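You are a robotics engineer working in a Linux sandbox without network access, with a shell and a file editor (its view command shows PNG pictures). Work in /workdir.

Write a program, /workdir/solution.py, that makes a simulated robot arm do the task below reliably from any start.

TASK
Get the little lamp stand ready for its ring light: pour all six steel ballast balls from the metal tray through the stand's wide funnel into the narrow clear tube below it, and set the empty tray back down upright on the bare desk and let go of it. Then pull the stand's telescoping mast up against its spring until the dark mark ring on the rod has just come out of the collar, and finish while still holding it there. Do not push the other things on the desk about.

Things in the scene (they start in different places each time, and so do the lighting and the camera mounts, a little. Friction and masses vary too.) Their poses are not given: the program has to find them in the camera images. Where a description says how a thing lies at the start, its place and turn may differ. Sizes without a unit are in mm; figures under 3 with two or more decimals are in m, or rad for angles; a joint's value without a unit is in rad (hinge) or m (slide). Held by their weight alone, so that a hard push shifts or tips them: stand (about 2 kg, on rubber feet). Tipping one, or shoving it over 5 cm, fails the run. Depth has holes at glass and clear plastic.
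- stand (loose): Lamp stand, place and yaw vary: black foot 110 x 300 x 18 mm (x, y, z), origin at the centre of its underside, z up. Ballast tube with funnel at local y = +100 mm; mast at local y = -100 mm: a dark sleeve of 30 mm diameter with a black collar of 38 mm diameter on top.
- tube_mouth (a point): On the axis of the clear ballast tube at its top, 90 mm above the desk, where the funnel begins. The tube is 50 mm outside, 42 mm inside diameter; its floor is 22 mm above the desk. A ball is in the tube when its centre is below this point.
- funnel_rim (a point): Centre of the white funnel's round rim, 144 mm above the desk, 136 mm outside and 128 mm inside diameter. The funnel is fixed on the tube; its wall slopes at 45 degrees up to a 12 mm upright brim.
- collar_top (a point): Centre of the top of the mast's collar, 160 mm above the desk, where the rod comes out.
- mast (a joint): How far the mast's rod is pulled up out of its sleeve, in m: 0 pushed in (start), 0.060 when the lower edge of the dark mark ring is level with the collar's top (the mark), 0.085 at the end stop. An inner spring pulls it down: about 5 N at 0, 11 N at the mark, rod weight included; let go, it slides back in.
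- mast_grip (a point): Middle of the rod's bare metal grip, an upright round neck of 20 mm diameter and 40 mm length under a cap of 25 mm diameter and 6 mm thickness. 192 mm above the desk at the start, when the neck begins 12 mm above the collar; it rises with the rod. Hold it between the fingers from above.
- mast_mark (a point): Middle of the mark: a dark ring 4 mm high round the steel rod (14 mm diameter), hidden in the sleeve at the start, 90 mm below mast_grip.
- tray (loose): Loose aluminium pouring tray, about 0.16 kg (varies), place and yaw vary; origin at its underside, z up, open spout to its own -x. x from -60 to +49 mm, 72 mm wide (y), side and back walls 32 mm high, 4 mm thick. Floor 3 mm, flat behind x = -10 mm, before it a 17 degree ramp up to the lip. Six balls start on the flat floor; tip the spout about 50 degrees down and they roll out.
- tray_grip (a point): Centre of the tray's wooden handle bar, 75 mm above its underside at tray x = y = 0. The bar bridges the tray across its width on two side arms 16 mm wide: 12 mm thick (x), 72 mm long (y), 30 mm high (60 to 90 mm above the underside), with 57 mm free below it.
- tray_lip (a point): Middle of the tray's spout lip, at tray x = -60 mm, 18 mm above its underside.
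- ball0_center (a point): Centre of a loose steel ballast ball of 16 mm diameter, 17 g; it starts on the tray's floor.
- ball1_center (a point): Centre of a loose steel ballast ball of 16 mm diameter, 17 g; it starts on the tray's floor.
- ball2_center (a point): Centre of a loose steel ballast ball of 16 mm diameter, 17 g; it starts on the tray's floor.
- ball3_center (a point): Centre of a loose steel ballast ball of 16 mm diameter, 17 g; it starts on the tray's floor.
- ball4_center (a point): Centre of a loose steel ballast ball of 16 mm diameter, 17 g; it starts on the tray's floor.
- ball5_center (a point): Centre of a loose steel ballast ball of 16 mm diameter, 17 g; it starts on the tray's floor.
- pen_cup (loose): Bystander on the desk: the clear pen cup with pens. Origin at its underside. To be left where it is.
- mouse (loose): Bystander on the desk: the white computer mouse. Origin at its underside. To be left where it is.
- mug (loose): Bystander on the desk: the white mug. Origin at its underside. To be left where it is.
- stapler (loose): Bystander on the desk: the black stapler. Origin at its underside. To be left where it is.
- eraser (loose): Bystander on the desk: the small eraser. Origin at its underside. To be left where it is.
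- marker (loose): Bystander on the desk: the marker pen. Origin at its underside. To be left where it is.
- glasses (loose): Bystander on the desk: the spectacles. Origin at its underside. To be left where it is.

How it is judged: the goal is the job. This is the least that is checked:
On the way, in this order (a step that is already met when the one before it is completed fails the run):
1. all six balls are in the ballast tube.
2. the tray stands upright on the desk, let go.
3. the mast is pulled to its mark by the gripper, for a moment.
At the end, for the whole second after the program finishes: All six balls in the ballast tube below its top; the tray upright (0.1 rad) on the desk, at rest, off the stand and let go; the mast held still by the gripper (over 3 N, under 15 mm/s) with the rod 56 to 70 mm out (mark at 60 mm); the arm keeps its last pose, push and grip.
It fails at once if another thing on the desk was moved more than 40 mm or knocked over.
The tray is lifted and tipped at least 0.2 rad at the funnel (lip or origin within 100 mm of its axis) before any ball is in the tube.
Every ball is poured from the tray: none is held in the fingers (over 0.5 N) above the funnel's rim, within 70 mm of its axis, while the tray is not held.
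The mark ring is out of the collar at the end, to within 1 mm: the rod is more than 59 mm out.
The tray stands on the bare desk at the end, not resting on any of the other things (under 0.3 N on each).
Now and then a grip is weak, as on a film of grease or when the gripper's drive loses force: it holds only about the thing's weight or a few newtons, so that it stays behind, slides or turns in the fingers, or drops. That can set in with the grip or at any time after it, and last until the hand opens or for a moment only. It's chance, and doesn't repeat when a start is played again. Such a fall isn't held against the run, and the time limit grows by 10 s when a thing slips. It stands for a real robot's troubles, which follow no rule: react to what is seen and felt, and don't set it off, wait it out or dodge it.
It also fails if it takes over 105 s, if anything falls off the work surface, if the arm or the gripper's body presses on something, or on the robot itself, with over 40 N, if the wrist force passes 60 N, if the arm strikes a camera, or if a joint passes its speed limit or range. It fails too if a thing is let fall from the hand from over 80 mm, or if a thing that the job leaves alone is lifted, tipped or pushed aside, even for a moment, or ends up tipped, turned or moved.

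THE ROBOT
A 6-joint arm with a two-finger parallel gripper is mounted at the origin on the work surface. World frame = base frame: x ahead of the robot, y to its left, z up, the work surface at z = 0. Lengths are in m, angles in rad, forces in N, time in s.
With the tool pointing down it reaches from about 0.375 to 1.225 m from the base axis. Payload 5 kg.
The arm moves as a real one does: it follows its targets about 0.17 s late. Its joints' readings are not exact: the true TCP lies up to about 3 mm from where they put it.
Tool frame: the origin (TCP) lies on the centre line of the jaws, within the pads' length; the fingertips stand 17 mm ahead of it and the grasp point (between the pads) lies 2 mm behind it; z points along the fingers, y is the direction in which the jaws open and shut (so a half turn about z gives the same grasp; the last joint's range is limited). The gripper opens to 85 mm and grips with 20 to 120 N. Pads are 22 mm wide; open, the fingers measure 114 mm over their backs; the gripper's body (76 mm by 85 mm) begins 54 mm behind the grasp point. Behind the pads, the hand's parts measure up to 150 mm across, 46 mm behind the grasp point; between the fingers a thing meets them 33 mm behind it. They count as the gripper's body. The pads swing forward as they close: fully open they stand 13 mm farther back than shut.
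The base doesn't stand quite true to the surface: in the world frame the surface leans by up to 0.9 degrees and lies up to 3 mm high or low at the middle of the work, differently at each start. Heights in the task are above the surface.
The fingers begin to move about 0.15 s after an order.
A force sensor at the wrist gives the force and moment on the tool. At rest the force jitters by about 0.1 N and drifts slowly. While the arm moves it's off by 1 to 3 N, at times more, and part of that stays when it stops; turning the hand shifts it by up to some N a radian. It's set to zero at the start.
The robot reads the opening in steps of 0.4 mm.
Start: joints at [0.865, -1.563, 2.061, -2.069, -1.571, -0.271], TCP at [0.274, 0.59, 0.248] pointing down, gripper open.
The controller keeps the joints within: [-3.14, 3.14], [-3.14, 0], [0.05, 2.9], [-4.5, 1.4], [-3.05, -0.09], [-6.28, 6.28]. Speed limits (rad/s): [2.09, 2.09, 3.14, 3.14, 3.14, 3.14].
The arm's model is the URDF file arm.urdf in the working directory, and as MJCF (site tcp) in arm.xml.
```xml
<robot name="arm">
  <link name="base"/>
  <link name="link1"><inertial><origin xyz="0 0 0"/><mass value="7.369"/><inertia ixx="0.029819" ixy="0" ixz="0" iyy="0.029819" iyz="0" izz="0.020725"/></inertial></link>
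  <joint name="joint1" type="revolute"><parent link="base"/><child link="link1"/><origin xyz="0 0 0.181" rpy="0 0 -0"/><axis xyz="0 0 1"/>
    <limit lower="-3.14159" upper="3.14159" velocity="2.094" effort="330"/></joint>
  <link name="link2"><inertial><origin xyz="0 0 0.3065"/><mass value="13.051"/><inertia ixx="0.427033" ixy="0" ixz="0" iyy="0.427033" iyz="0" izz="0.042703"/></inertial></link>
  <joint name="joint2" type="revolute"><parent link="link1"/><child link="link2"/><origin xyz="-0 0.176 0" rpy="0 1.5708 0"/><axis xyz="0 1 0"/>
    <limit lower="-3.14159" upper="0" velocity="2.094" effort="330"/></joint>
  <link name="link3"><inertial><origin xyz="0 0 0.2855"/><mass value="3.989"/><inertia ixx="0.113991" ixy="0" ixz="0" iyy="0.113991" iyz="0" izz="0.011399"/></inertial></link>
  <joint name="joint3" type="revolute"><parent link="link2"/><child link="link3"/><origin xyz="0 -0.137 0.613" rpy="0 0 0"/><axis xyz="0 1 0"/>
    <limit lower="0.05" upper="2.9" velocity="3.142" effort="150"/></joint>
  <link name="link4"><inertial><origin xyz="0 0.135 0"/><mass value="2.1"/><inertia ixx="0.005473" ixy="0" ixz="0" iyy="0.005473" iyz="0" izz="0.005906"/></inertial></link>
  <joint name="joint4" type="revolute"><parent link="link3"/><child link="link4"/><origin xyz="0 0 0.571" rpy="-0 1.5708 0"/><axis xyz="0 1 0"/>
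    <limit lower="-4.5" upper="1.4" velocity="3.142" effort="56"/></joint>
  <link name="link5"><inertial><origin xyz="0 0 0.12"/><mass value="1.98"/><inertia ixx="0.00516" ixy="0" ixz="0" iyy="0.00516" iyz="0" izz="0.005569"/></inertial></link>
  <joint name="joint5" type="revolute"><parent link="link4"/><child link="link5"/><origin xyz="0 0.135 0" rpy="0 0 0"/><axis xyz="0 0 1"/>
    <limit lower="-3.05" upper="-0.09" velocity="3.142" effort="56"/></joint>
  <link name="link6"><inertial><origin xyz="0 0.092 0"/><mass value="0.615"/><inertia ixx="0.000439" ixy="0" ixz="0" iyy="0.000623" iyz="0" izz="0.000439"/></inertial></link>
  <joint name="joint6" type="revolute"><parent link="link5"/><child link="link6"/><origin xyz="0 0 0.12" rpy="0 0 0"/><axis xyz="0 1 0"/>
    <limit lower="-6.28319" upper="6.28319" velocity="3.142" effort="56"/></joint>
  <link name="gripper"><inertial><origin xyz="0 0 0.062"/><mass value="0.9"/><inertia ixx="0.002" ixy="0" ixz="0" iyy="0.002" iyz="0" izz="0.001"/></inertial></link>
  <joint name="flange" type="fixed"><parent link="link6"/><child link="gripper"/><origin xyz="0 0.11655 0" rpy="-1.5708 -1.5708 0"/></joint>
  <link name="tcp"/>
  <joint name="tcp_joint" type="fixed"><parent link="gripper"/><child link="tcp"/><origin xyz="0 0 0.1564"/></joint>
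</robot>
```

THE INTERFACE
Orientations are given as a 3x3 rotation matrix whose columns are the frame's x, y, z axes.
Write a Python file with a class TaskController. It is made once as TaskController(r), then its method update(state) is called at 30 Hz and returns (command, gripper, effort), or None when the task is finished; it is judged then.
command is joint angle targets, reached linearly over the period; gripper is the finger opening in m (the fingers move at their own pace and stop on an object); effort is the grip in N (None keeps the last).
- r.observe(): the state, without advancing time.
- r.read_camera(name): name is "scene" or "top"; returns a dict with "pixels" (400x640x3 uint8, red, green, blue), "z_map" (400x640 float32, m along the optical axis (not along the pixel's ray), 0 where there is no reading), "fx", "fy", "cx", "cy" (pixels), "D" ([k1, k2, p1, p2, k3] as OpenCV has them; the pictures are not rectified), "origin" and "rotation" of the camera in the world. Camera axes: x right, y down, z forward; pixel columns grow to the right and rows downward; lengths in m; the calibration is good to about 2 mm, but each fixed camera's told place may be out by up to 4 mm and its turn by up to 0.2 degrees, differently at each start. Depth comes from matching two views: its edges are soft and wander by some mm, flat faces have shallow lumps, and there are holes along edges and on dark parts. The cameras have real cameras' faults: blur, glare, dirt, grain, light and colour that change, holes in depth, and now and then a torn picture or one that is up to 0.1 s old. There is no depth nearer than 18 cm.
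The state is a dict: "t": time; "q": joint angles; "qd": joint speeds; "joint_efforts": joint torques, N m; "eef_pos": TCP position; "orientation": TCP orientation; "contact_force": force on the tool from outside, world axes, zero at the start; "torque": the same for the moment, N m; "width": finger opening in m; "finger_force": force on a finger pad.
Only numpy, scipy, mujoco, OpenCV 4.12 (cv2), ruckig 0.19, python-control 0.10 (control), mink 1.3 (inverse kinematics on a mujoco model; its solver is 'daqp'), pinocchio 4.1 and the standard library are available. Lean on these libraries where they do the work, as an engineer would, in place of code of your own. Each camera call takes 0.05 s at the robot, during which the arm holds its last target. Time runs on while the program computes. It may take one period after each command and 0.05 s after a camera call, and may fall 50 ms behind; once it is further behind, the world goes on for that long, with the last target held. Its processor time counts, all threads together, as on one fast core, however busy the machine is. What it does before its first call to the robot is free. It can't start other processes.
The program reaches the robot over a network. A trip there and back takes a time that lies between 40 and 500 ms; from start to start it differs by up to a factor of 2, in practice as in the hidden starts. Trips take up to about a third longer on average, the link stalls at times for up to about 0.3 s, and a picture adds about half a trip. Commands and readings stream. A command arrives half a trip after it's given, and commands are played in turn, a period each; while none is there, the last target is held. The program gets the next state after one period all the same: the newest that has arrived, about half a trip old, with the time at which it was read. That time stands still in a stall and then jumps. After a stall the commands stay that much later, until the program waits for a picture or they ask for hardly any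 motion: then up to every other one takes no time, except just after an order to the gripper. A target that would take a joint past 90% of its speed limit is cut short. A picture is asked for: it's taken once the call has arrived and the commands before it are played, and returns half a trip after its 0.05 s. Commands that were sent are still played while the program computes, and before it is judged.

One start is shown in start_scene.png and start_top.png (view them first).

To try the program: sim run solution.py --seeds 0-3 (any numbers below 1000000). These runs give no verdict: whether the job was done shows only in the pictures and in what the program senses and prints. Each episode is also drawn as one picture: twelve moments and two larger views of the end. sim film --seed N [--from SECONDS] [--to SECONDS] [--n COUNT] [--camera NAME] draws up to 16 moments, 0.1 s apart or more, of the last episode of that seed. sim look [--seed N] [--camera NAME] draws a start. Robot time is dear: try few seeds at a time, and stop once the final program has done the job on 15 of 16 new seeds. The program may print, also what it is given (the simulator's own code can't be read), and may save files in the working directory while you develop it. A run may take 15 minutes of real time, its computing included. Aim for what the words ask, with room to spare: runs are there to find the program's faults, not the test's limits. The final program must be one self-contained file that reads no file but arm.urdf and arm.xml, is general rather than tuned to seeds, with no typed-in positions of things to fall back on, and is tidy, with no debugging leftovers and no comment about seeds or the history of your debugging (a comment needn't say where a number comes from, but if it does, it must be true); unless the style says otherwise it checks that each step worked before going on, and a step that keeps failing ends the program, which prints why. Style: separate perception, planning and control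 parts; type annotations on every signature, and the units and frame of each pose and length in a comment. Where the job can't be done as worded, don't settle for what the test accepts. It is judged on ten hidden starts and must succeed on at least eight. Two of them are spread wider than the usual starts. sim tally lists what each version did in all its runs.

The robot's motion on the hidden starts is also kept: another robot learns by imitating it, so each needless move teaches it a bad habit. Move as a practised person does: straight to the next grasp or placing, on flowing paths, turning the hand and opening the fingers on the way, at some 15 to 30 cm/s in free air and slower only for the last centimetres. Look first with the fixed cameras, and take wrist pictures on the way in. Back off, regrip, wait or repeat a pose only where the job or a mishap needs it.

View /workdir/start_scene.png

View /workdir/start_top.png

```bash
cd /workdir; ls -la; cat arm.xml; sim --help; nproc; python -V
```

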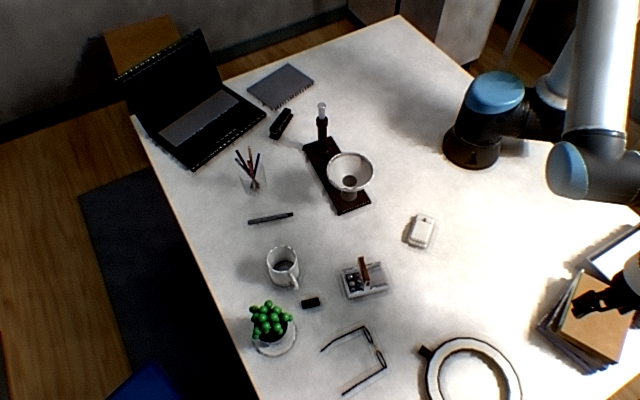

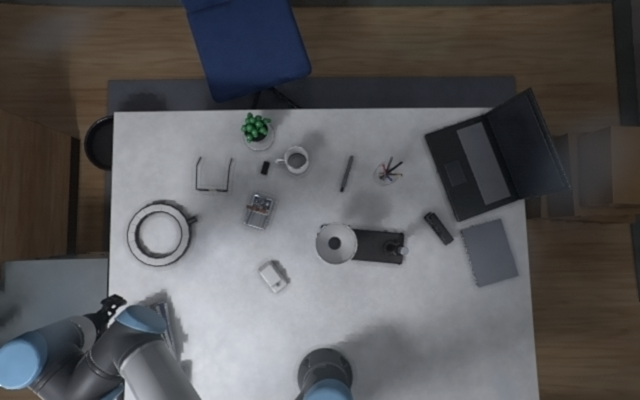

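```text
total 632
drwxr-xr-x  3 agent agent   4096 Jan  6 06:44 .
drwxr-xr-x 23 root  root    4096 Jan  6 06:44 ..
-rw-r--r--  1 agent agent   2861 Jan  1  1970 arm.urdf
-rw-r--r--  1 agent agent   1916 Jan  1  1970 arm.xml
drwxr-xr-x  2 agent agent   4096 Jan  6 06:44 pics
-rw-r--r--  1 agent agent 352300 Jan  1  1970 start_scene.png
-rw-r--r--  1 agent agent 267746 Jan  1  1970 start_top.png
<mujoco model="arm">
  <compiler angle="radian" eulerseq="XYZ"/>
  <worldbody>
    <body name="link1" pos="0 0 0.181" euler="0 0 -0">
      <joint name="joint1" axis="0 0 1" range="-3.14159 3.14159" armature="7.38"/>
      <inertial pos="0 0 0" mass="7.369" fullinertia="0.029819 0.029819 0.020725 0 0 0"/>
      <body name="link2" pos="-0 0.176 0" euler="0 1.5708 0">
        <joint name="joint2" axis="0 1 0" range="-3.14159 0" armature="7.38"/>
        <inertial pos="0 0 0.3065" mass="13.051" fullinertia="0.427033 0.427033 0.042703 0 0 0"/>
        <body name="link3" pos="0 -0.137 0.613" euler="0 0 0">
          <joint name="joint3" axis="0 1 0" range="0.05 2.9" armature="2.77"/>
          <inertial pos="0 0 0.2855" mass="3.989" fullinertia="0.113991 0.113991 0.011399 0 0 0"/>
          <body name="link4" pos="0 0 0.571" euler="-0 1.5708 0">
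            <joint name="joint4" axis="0 1 0" range="-4.5 1.4" armature="0.847"/>
            <inertial pos="0 0.135 0" mass="2.1" fullinertia="0.005473 0.005473 0.005906 0 0 0"/>
            <body name="link5" pos="0 0.135 0" euler="0 0 0">
              <joint name="joint5" axis="0 0 1" range="-3.05 -0.09" armature="0.839"/>
              <inertial pos="0 0 0.12" mass="1.98" fullinertia="0.00516 0.00516 0.005569 0 0 0"/>
              <body name="link6" pos="0 0 0.12" euler="0 0 0">
                <joint name="joint6" axis="0 1 0" range="-6.28319 6.28319" armature="0.833"/>
                <inertial pos="0 0.092 0" mass="0.615" fullinertia="0.000439 0.000623 0.000439 0 0 0"/>
                <body name="gripper" pos="0 0.11655 0" euler="-1.5708 -1.5708 0">
                  <inertial pos="0 0 0.062" mass="0.9" diaginertia="0.002 0.002 0.001"/>
                  <site name="tcp" pos="0 0 0.1564"/>
                </body>
              </body>
            </body>
          </body>
        </body>
      </body>
    </body>
  </worldbody>
</mujoco>usage: sim [-h] {run,look,film,tally} ...

positional arguments:
  {run,look,film,tally}

options:
  -h, --help            show this help message and exit
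4
Python 3.13.15
```

```bash
cd /workdir; for c in run look film tally; do sim $c --help; done; ls pics; sim tally; python -c "import matplotlib; print(matplotlib.__version__)"; pip list 2>/dev/null
```

```text
usage: sim run [-h] [--seeds SEEDS] [--film] program

positional arguments:
  program

options:
  -h, --help     show this help message and exit
  --seeds SEEDS
  --film
usage: sim look [-h] [--seed SEED] [--camera CAMERA]

options:
  -h, --help       show this help message and exit
  --seed SEED
  --camera CAMERA
usage: sim film [-h] [--seed SEED] [--from START] [--to STOP] [--n N]
                [--camera CAMERA]

options:
  -h, --help       show this help message and exit
  --seed SEED
  --from START
  --to STOP
  --n N
  --camera CAMERA
usage: sim tally [-h] [program]

positional arguments:
  program

options:
  -h, --help  show this help message and exit
no runs yet
3.11.2
```

```bash
cd /workdir; mkdir -p data dev; cat > dev/capture.py <<'E'
import numpy as np, pickle, time, os
class TaskController:
    def __init__(self, r):
        self.r=r
        out={'scene':[], 'top':[], 't':[]}
        s=r.observe(); out['s0']=s
        for i in range(4):
            for c in ('scene','top'):
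                out[c].append(r.read_camera(c)); out['t'].append(r.observe()['t'])
        n=len(os.listdir('/workdir/data'))
        name='/workdir/data/cap_%d.pkl'%time.time_ns()
        pickle.dump(out,open(name,'wb'))
        print(name, np.round(out['t'],2))
    def update(self, s):
        print(s)
        return None
E
time sim run dev/capture.py --seeds 0-1; ls data pics
```

```text
seed 0: ran (3.68 s)
  peaks (forces smoothed over 0.04 s; joint_speed as a share of its limit): {'wrist_N': 0.02, 'joint_speed': 0.0}
  printed:
    /workdir/data/cap_1799217924546940645.pkl [0.21 0.55 0.85 1.14 1.43 1.72 2.01 2.27]
    {'t': 2.2667, 'q': array([ 0.86500129, -1.56329797,  2.0612005 , -2.06878771, -1.57079017,
           -0.27100672]), 'qd': array([-0.00179707,  0.00040835,  0.00108082, -0.00286639,  0.00259027,
            0.00055883]), 'joint_efforts': array([-5.62891383e-02, -4.25370846e+01, -4.13993752e+01, -4.10298437e+00,
           -7.17108929e-04, -8.08933806e-03]), 'eef_pos': array([0.27380643, 0.58953379, 0.24834309]), 'orientation': array([[ 4.21218427e-01,  9.06959224e-01,  5.29478046e-05],
           [ 9.06959221e-01, -4.21218430e-01,  7.16263407e-05],
           [ 8.72647616e-05,  1.78511651e-05, -9.99999996e-01]]), 'contact_force': array([ 0.02635207, -0.06914749,  0.04593383]), 'torque': array([-0.00235307, -0.00013912,  0.00290292]), 'finger_force': 0.0, 'width': 0.08533}
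seed 1: ran (3.63 s)
  peaks (forces smoothed over 0.04 s; joint_speed as a share of its limit): {'wrist_N': 0.02, 'joint_speed': 0.0}
  printed:
    /workdir/data/cap_1799217924304449300.pkl [0.2  0.52 0.82 1.12 1.42 1.71 1.99 2.27]
    {'t': 2.2667, 'q': array([ 0.86501325, -1.56329929,  2.0611907 , -2.0687922 , -1.57080301,
           -0.27099645]), 'qd': array([ 0.00058239, -0.0010507 ,  0.00027488, -0.00118957, -0.002053  ,
           -0.00040847]), 'joint_efforts': array([-6.79552282e-01, -4.14575305e+01, -4.17183226e+01, -4.15120178e+00,
           -4.73252754e-02,  1.87214289e-03]), 'eef_pos': array([0.27380625, 0.58953972, 0.24835055]), 'orientation': array([[ 4.21216885e-01,  9.06959939e-01,  7.28390883e-05],
           [ 9.06959936e-01, -4.21216890e-01,  7.51719523e-05],
           [ 9.88590035e-05,  3.43984393e-05, -9.99999995e-01]]), 'contact_force': array([ 0.03602024, -0.06222439,  0.097526  ]), 'torque': array([ 0.00749395, -0.00182306, -0.00445606]), 'finger_force': 0.0, 'width': 0.08533}
2 run
data:
cap_1799217924304449300.pkl
cap_1799217924546940645.pkl

pics:

real	0m22.278s
user	0m0.057s
sys	0m0.020s
```

```bash
cd /workdir; mv data/cap_1799217924546940645.pkl data/s0.pkl; mv data/cap_1799217924304449300.pkl data/s1.pkl
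sed -i 's/        print(s)/        pass/' dev/capture.py
sim run dev/capture.py --seeds 2-15 > /tmp/o.txt; python - <<'E'
import re,os
t=open('/tmp/o.txt').read()
for m in re.finditer(r'seed (\d+):.*?(/workdir/data/cap_\d+.pkl) (\[.*?\])',t,re.S):
    os.rename(m[2],f'/workdir/data/s{m[1]}.pkl'); print(m[1],m[3])
import pickle,numpy as np,cv2
np.set_printoptions(precision=4,suppress=True)
for s in (0,1,2):
  d=pickle.load(open(f'data/s{s}.pkl','rb'))
  for c in ('scene','top'):
    print({k:v for k,v in d[c][0].items() if k not in('pixels','z_map')})
for c in ('scene','top'):
  ims=[pickle.load(open(f'data/s{s}.pkl','rb'))[c][0]['pixels'] for s in range(16)]
  if c=='top': ims=[i[70:370,100:560] for i in ims]
  else: ims=[i[50:400,130:590] for i in ims]
  cv2.imwrite(f'/tmp/{c}.png',np.vstack([np.hstack(ims[i*4:i*4+4]) for i in range(4)])[...,::-1])
E
```

View /tmp/top.png

View /tmp/scene.png

```text
2 [0.24 0.42 0.6  0.8  1.   1.2  1.41 1.58]
3 [0.19 0.49 0.75 1.02 1.28 1.58 1.88 2.14]
4 [0.17 0.37 0.56 0.78 0.99 1.22 1.42 1.63]
5 [0.12 0.52 0.76 1.02 1.25 1.51 1.78 1.98]
6 [0.18 0.4  0.62 0.83 1.23 1.47 1.68 1.9 ]
7 [0.18 0.44 0.67 0.91 1.17 1.47 1.74 1.98]
8 [0.23 0.52 0.78 1.07 1.36 1.62 1.88 2.12]
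9 [0.18 0.43 0.68 0.98 1.24 1.49 1.75 1.99]
10 [0.22 0.52 0.82 1.27 1.52 1.82 2.18 2.48]
11 [0.15 0.34 0.55 0.72 0.97 1.18 1.39 1.58]
12 [0.14 0.38 0.58 0.81 1.02 1.24 1.46 1.68]
13 [0.2  0.51 0.82 1.16 1.45 1.73 2.02 2.32]
14 [0.2  0.48 0.73 0.98 1.26 1.5  1.78 1.99]
15 [0.17 0.37 0.57 0.77 0.98 1.19 1.38 1.58]
{'fx': 414.3333333333333, 'fy': 414.3333333333333, 'cx': 324.27777777777777, 'cy': 203.27777777777777, 'D': array([0.02, 0.  , 0.  , 0.  , 0.  ]), 'origin': array([0.8704, 0.5467, 1.1045]), 'rotation': array([[-0.8818,  0.3986, -0.2522],
       [ 0.4715,  0.7568, -0.4527],
       [ 0.0104, -0.5181, -0.8553]])}
{'fx': 356.4222222222222, 'fy': 356.4222222222222, 'cx': 319.5, 'cy': 199.5, 'D': array([-0.05,  0.06,  0.  ,  0.  ,  0.  ]), 'origin': array([0.5046, 0.0061, 1.2708]), 'rotation': array([[-0.0059, -0.9968,  0.0801],
       [-1.    ,  0.0064,  0.0056],
       [-0.0061, -0.0801, -0.9968]])}
{'fx': 414.3333333333333, 'fy': 414.3333333333333, 'cx': 324.27777777777777, 'cy': 203.27777777777777, 'D': array([0.02, 0.  , 0.  , 0.  , 0.  ]), 'origin': array([0.8852, 0.5348, 1.0569]), 'rotation': array([[-0.8669,  0.4175, -0.2724],
       [ 0.4983,  0.7414, -0.4494],
       [ 0.0143, -0.5254, -0.8508]])}
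{'fx': 356.4222222222222, 'fy': 356.4222222222222, 'cx': 319.5, 'cy': 199.5, 'D': array([-0.05,  0.06,  0.  ,  0.  ,  0.  ]), 'origin': array([0.5053, 0.0276, 1.2919]), 'rotation': array([[-0.0202, -0.9968,  0.0776],
       [-0.9998,  0.0201, -0.0015],
       [-0.0001, -0.0776, -0.997 ]])}
{'fx': 414.3333333333333, 'fy': 414.3333333333333, 'cx': 324.27777777777777, 'cy': 203.27777777777777, 'D': array([0.02, 0.  , 0.  , 0.  , 0.  ]), 'origin': array([0.8872, 0.5491, 1.0909]), 'rotation': array([[-0.8711,  0.4215, -0.2519],
       [ 0.4909,  0.7356, -0.4668],
       [-0.0115, -0.5303, -0.8477]])}
{'fx': 356.4222222222222, 'fy': 356.4222222222222, 'cx': 319.5, 'cy': 199.5, 'D': array([-0.05,  0.06,  0.  ,  0.  ,  0.  ]), 'origin': array([0.4955, 0.031 , 1.2933]), 'rotation': array([[ 0.0149, -0.9961,  0.0873],
       [-0.9998, -0.0162, -0.0148],
       [ 0.0161, -0.087 , -0.9961]])}
```

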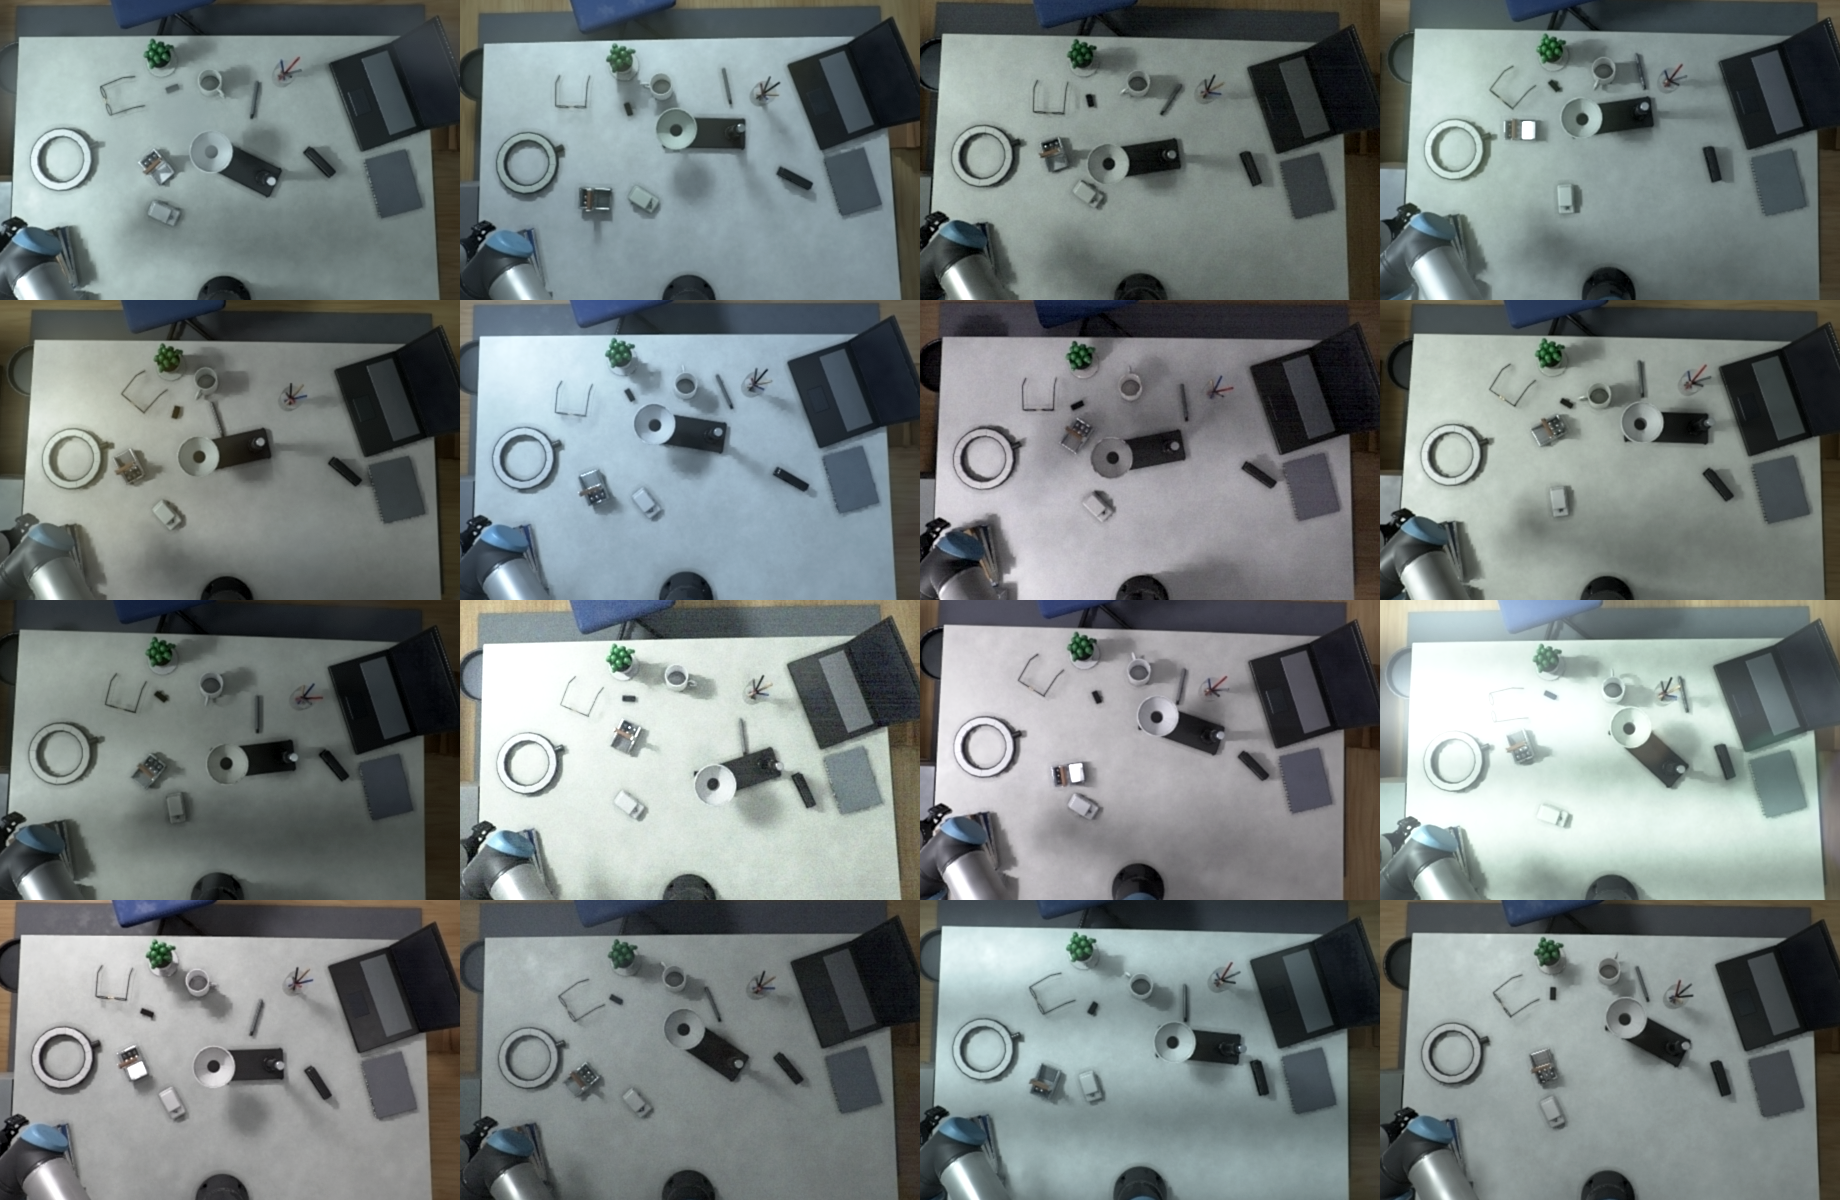

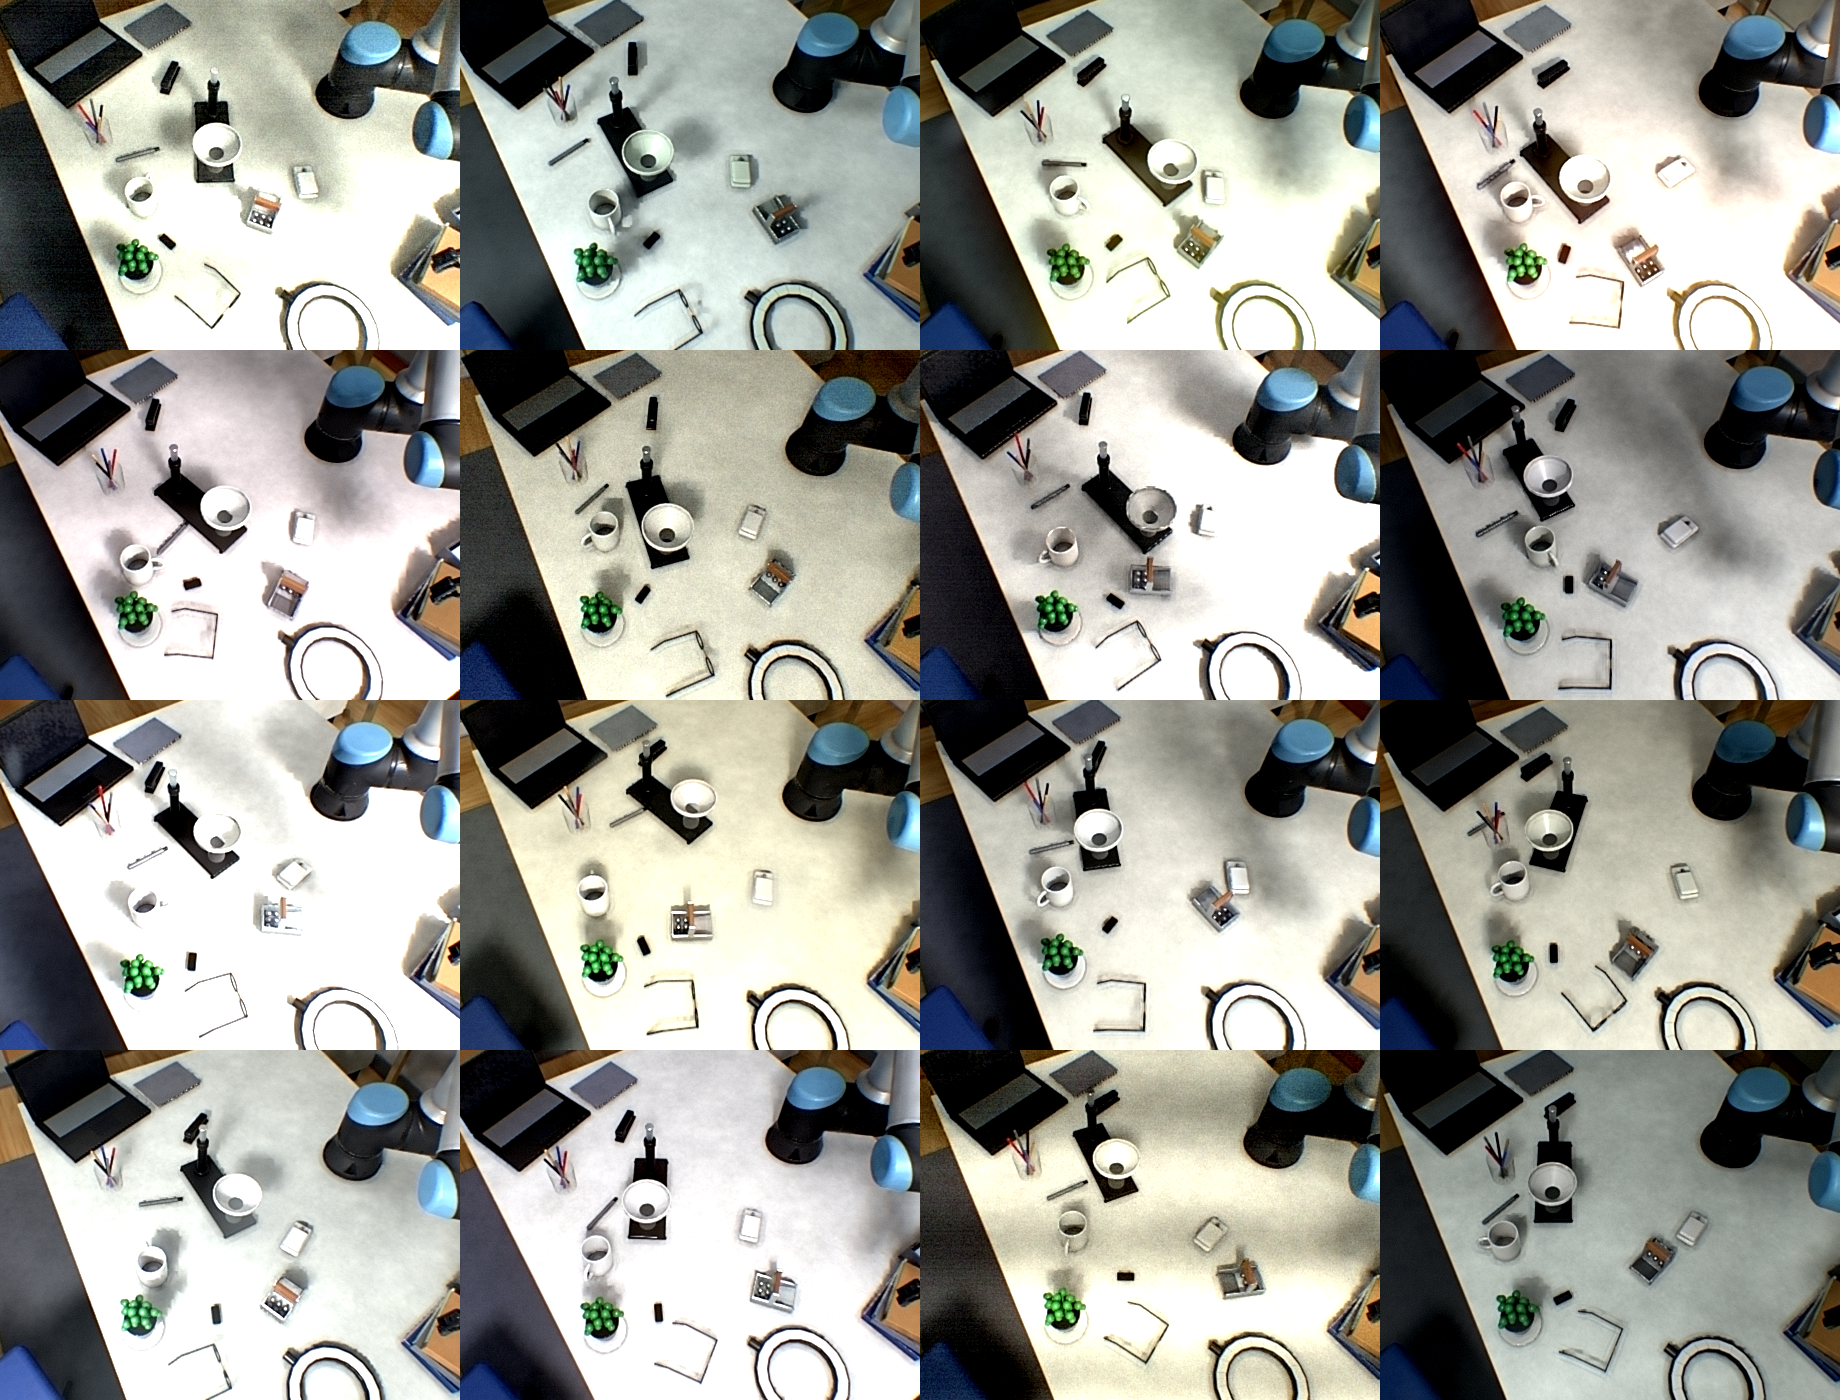

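```bash
cd /workdir; cat > dev/common.py <<'E'
import pickle,numpy as np,cv2
np.set_printoptions(precision=4,suppress=True,linewidth=180)
def load(s): return pickle.load(open(f'/workdir/data/s{s}.pkl','rb'))
def cloud(f):
    K=np.array([[f['fx'],0,f['cx']],[0,f['fy'],f['cy']],[0,0,1]])
    u,v=np.meshgrid(np.arange(640.),np.arange(400.))
    n=cv2.undistortPoints(np.stack([u,v],-1).reshape(-1,1,2),K,np.array(f['D'])).reshape(400,640,2)
    z=f['z_map'].astype(float)
    P=np.dstack([n*z[...,None],z])@np.array(f['rotation']).T+f['origin']
    P[z==0]=np.nan
    return P
E
cat > dev/v1.py <<'E'
from common import *
import matplotlib; matplotlib.use('Agg'); import matplotlib.pyplot as plt
fig,ax=plt.subplots(4,4,figsize=(20,15))
for i,s in enumerate((0,3)):
  d=load(s)
  for j,c in enumerate(('top','scene')):
    sl=(slice(140,310),slice(200,420)) if c=='top' else (slice(100,350),slice(220,470))
    a=ax[2*i+j]
    a[0].imshow(d[c][0]['pixels'][sl])
    for k in (0,1):
      a[1+k].imshow(cloud(d[c][k])[...,2][sl],vmin=-.02,vmax=.22,cmap='turbo')
    a[3].imshow(cloud(d[c][0])[...,2],vmin=-.015,vmax=.015,cmap='turbo')
plt.tight_layout();plt.savefig('/tmp/a.png',dpi=95)
E
cd dev; python v1.py
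```

View /tmp/a.png

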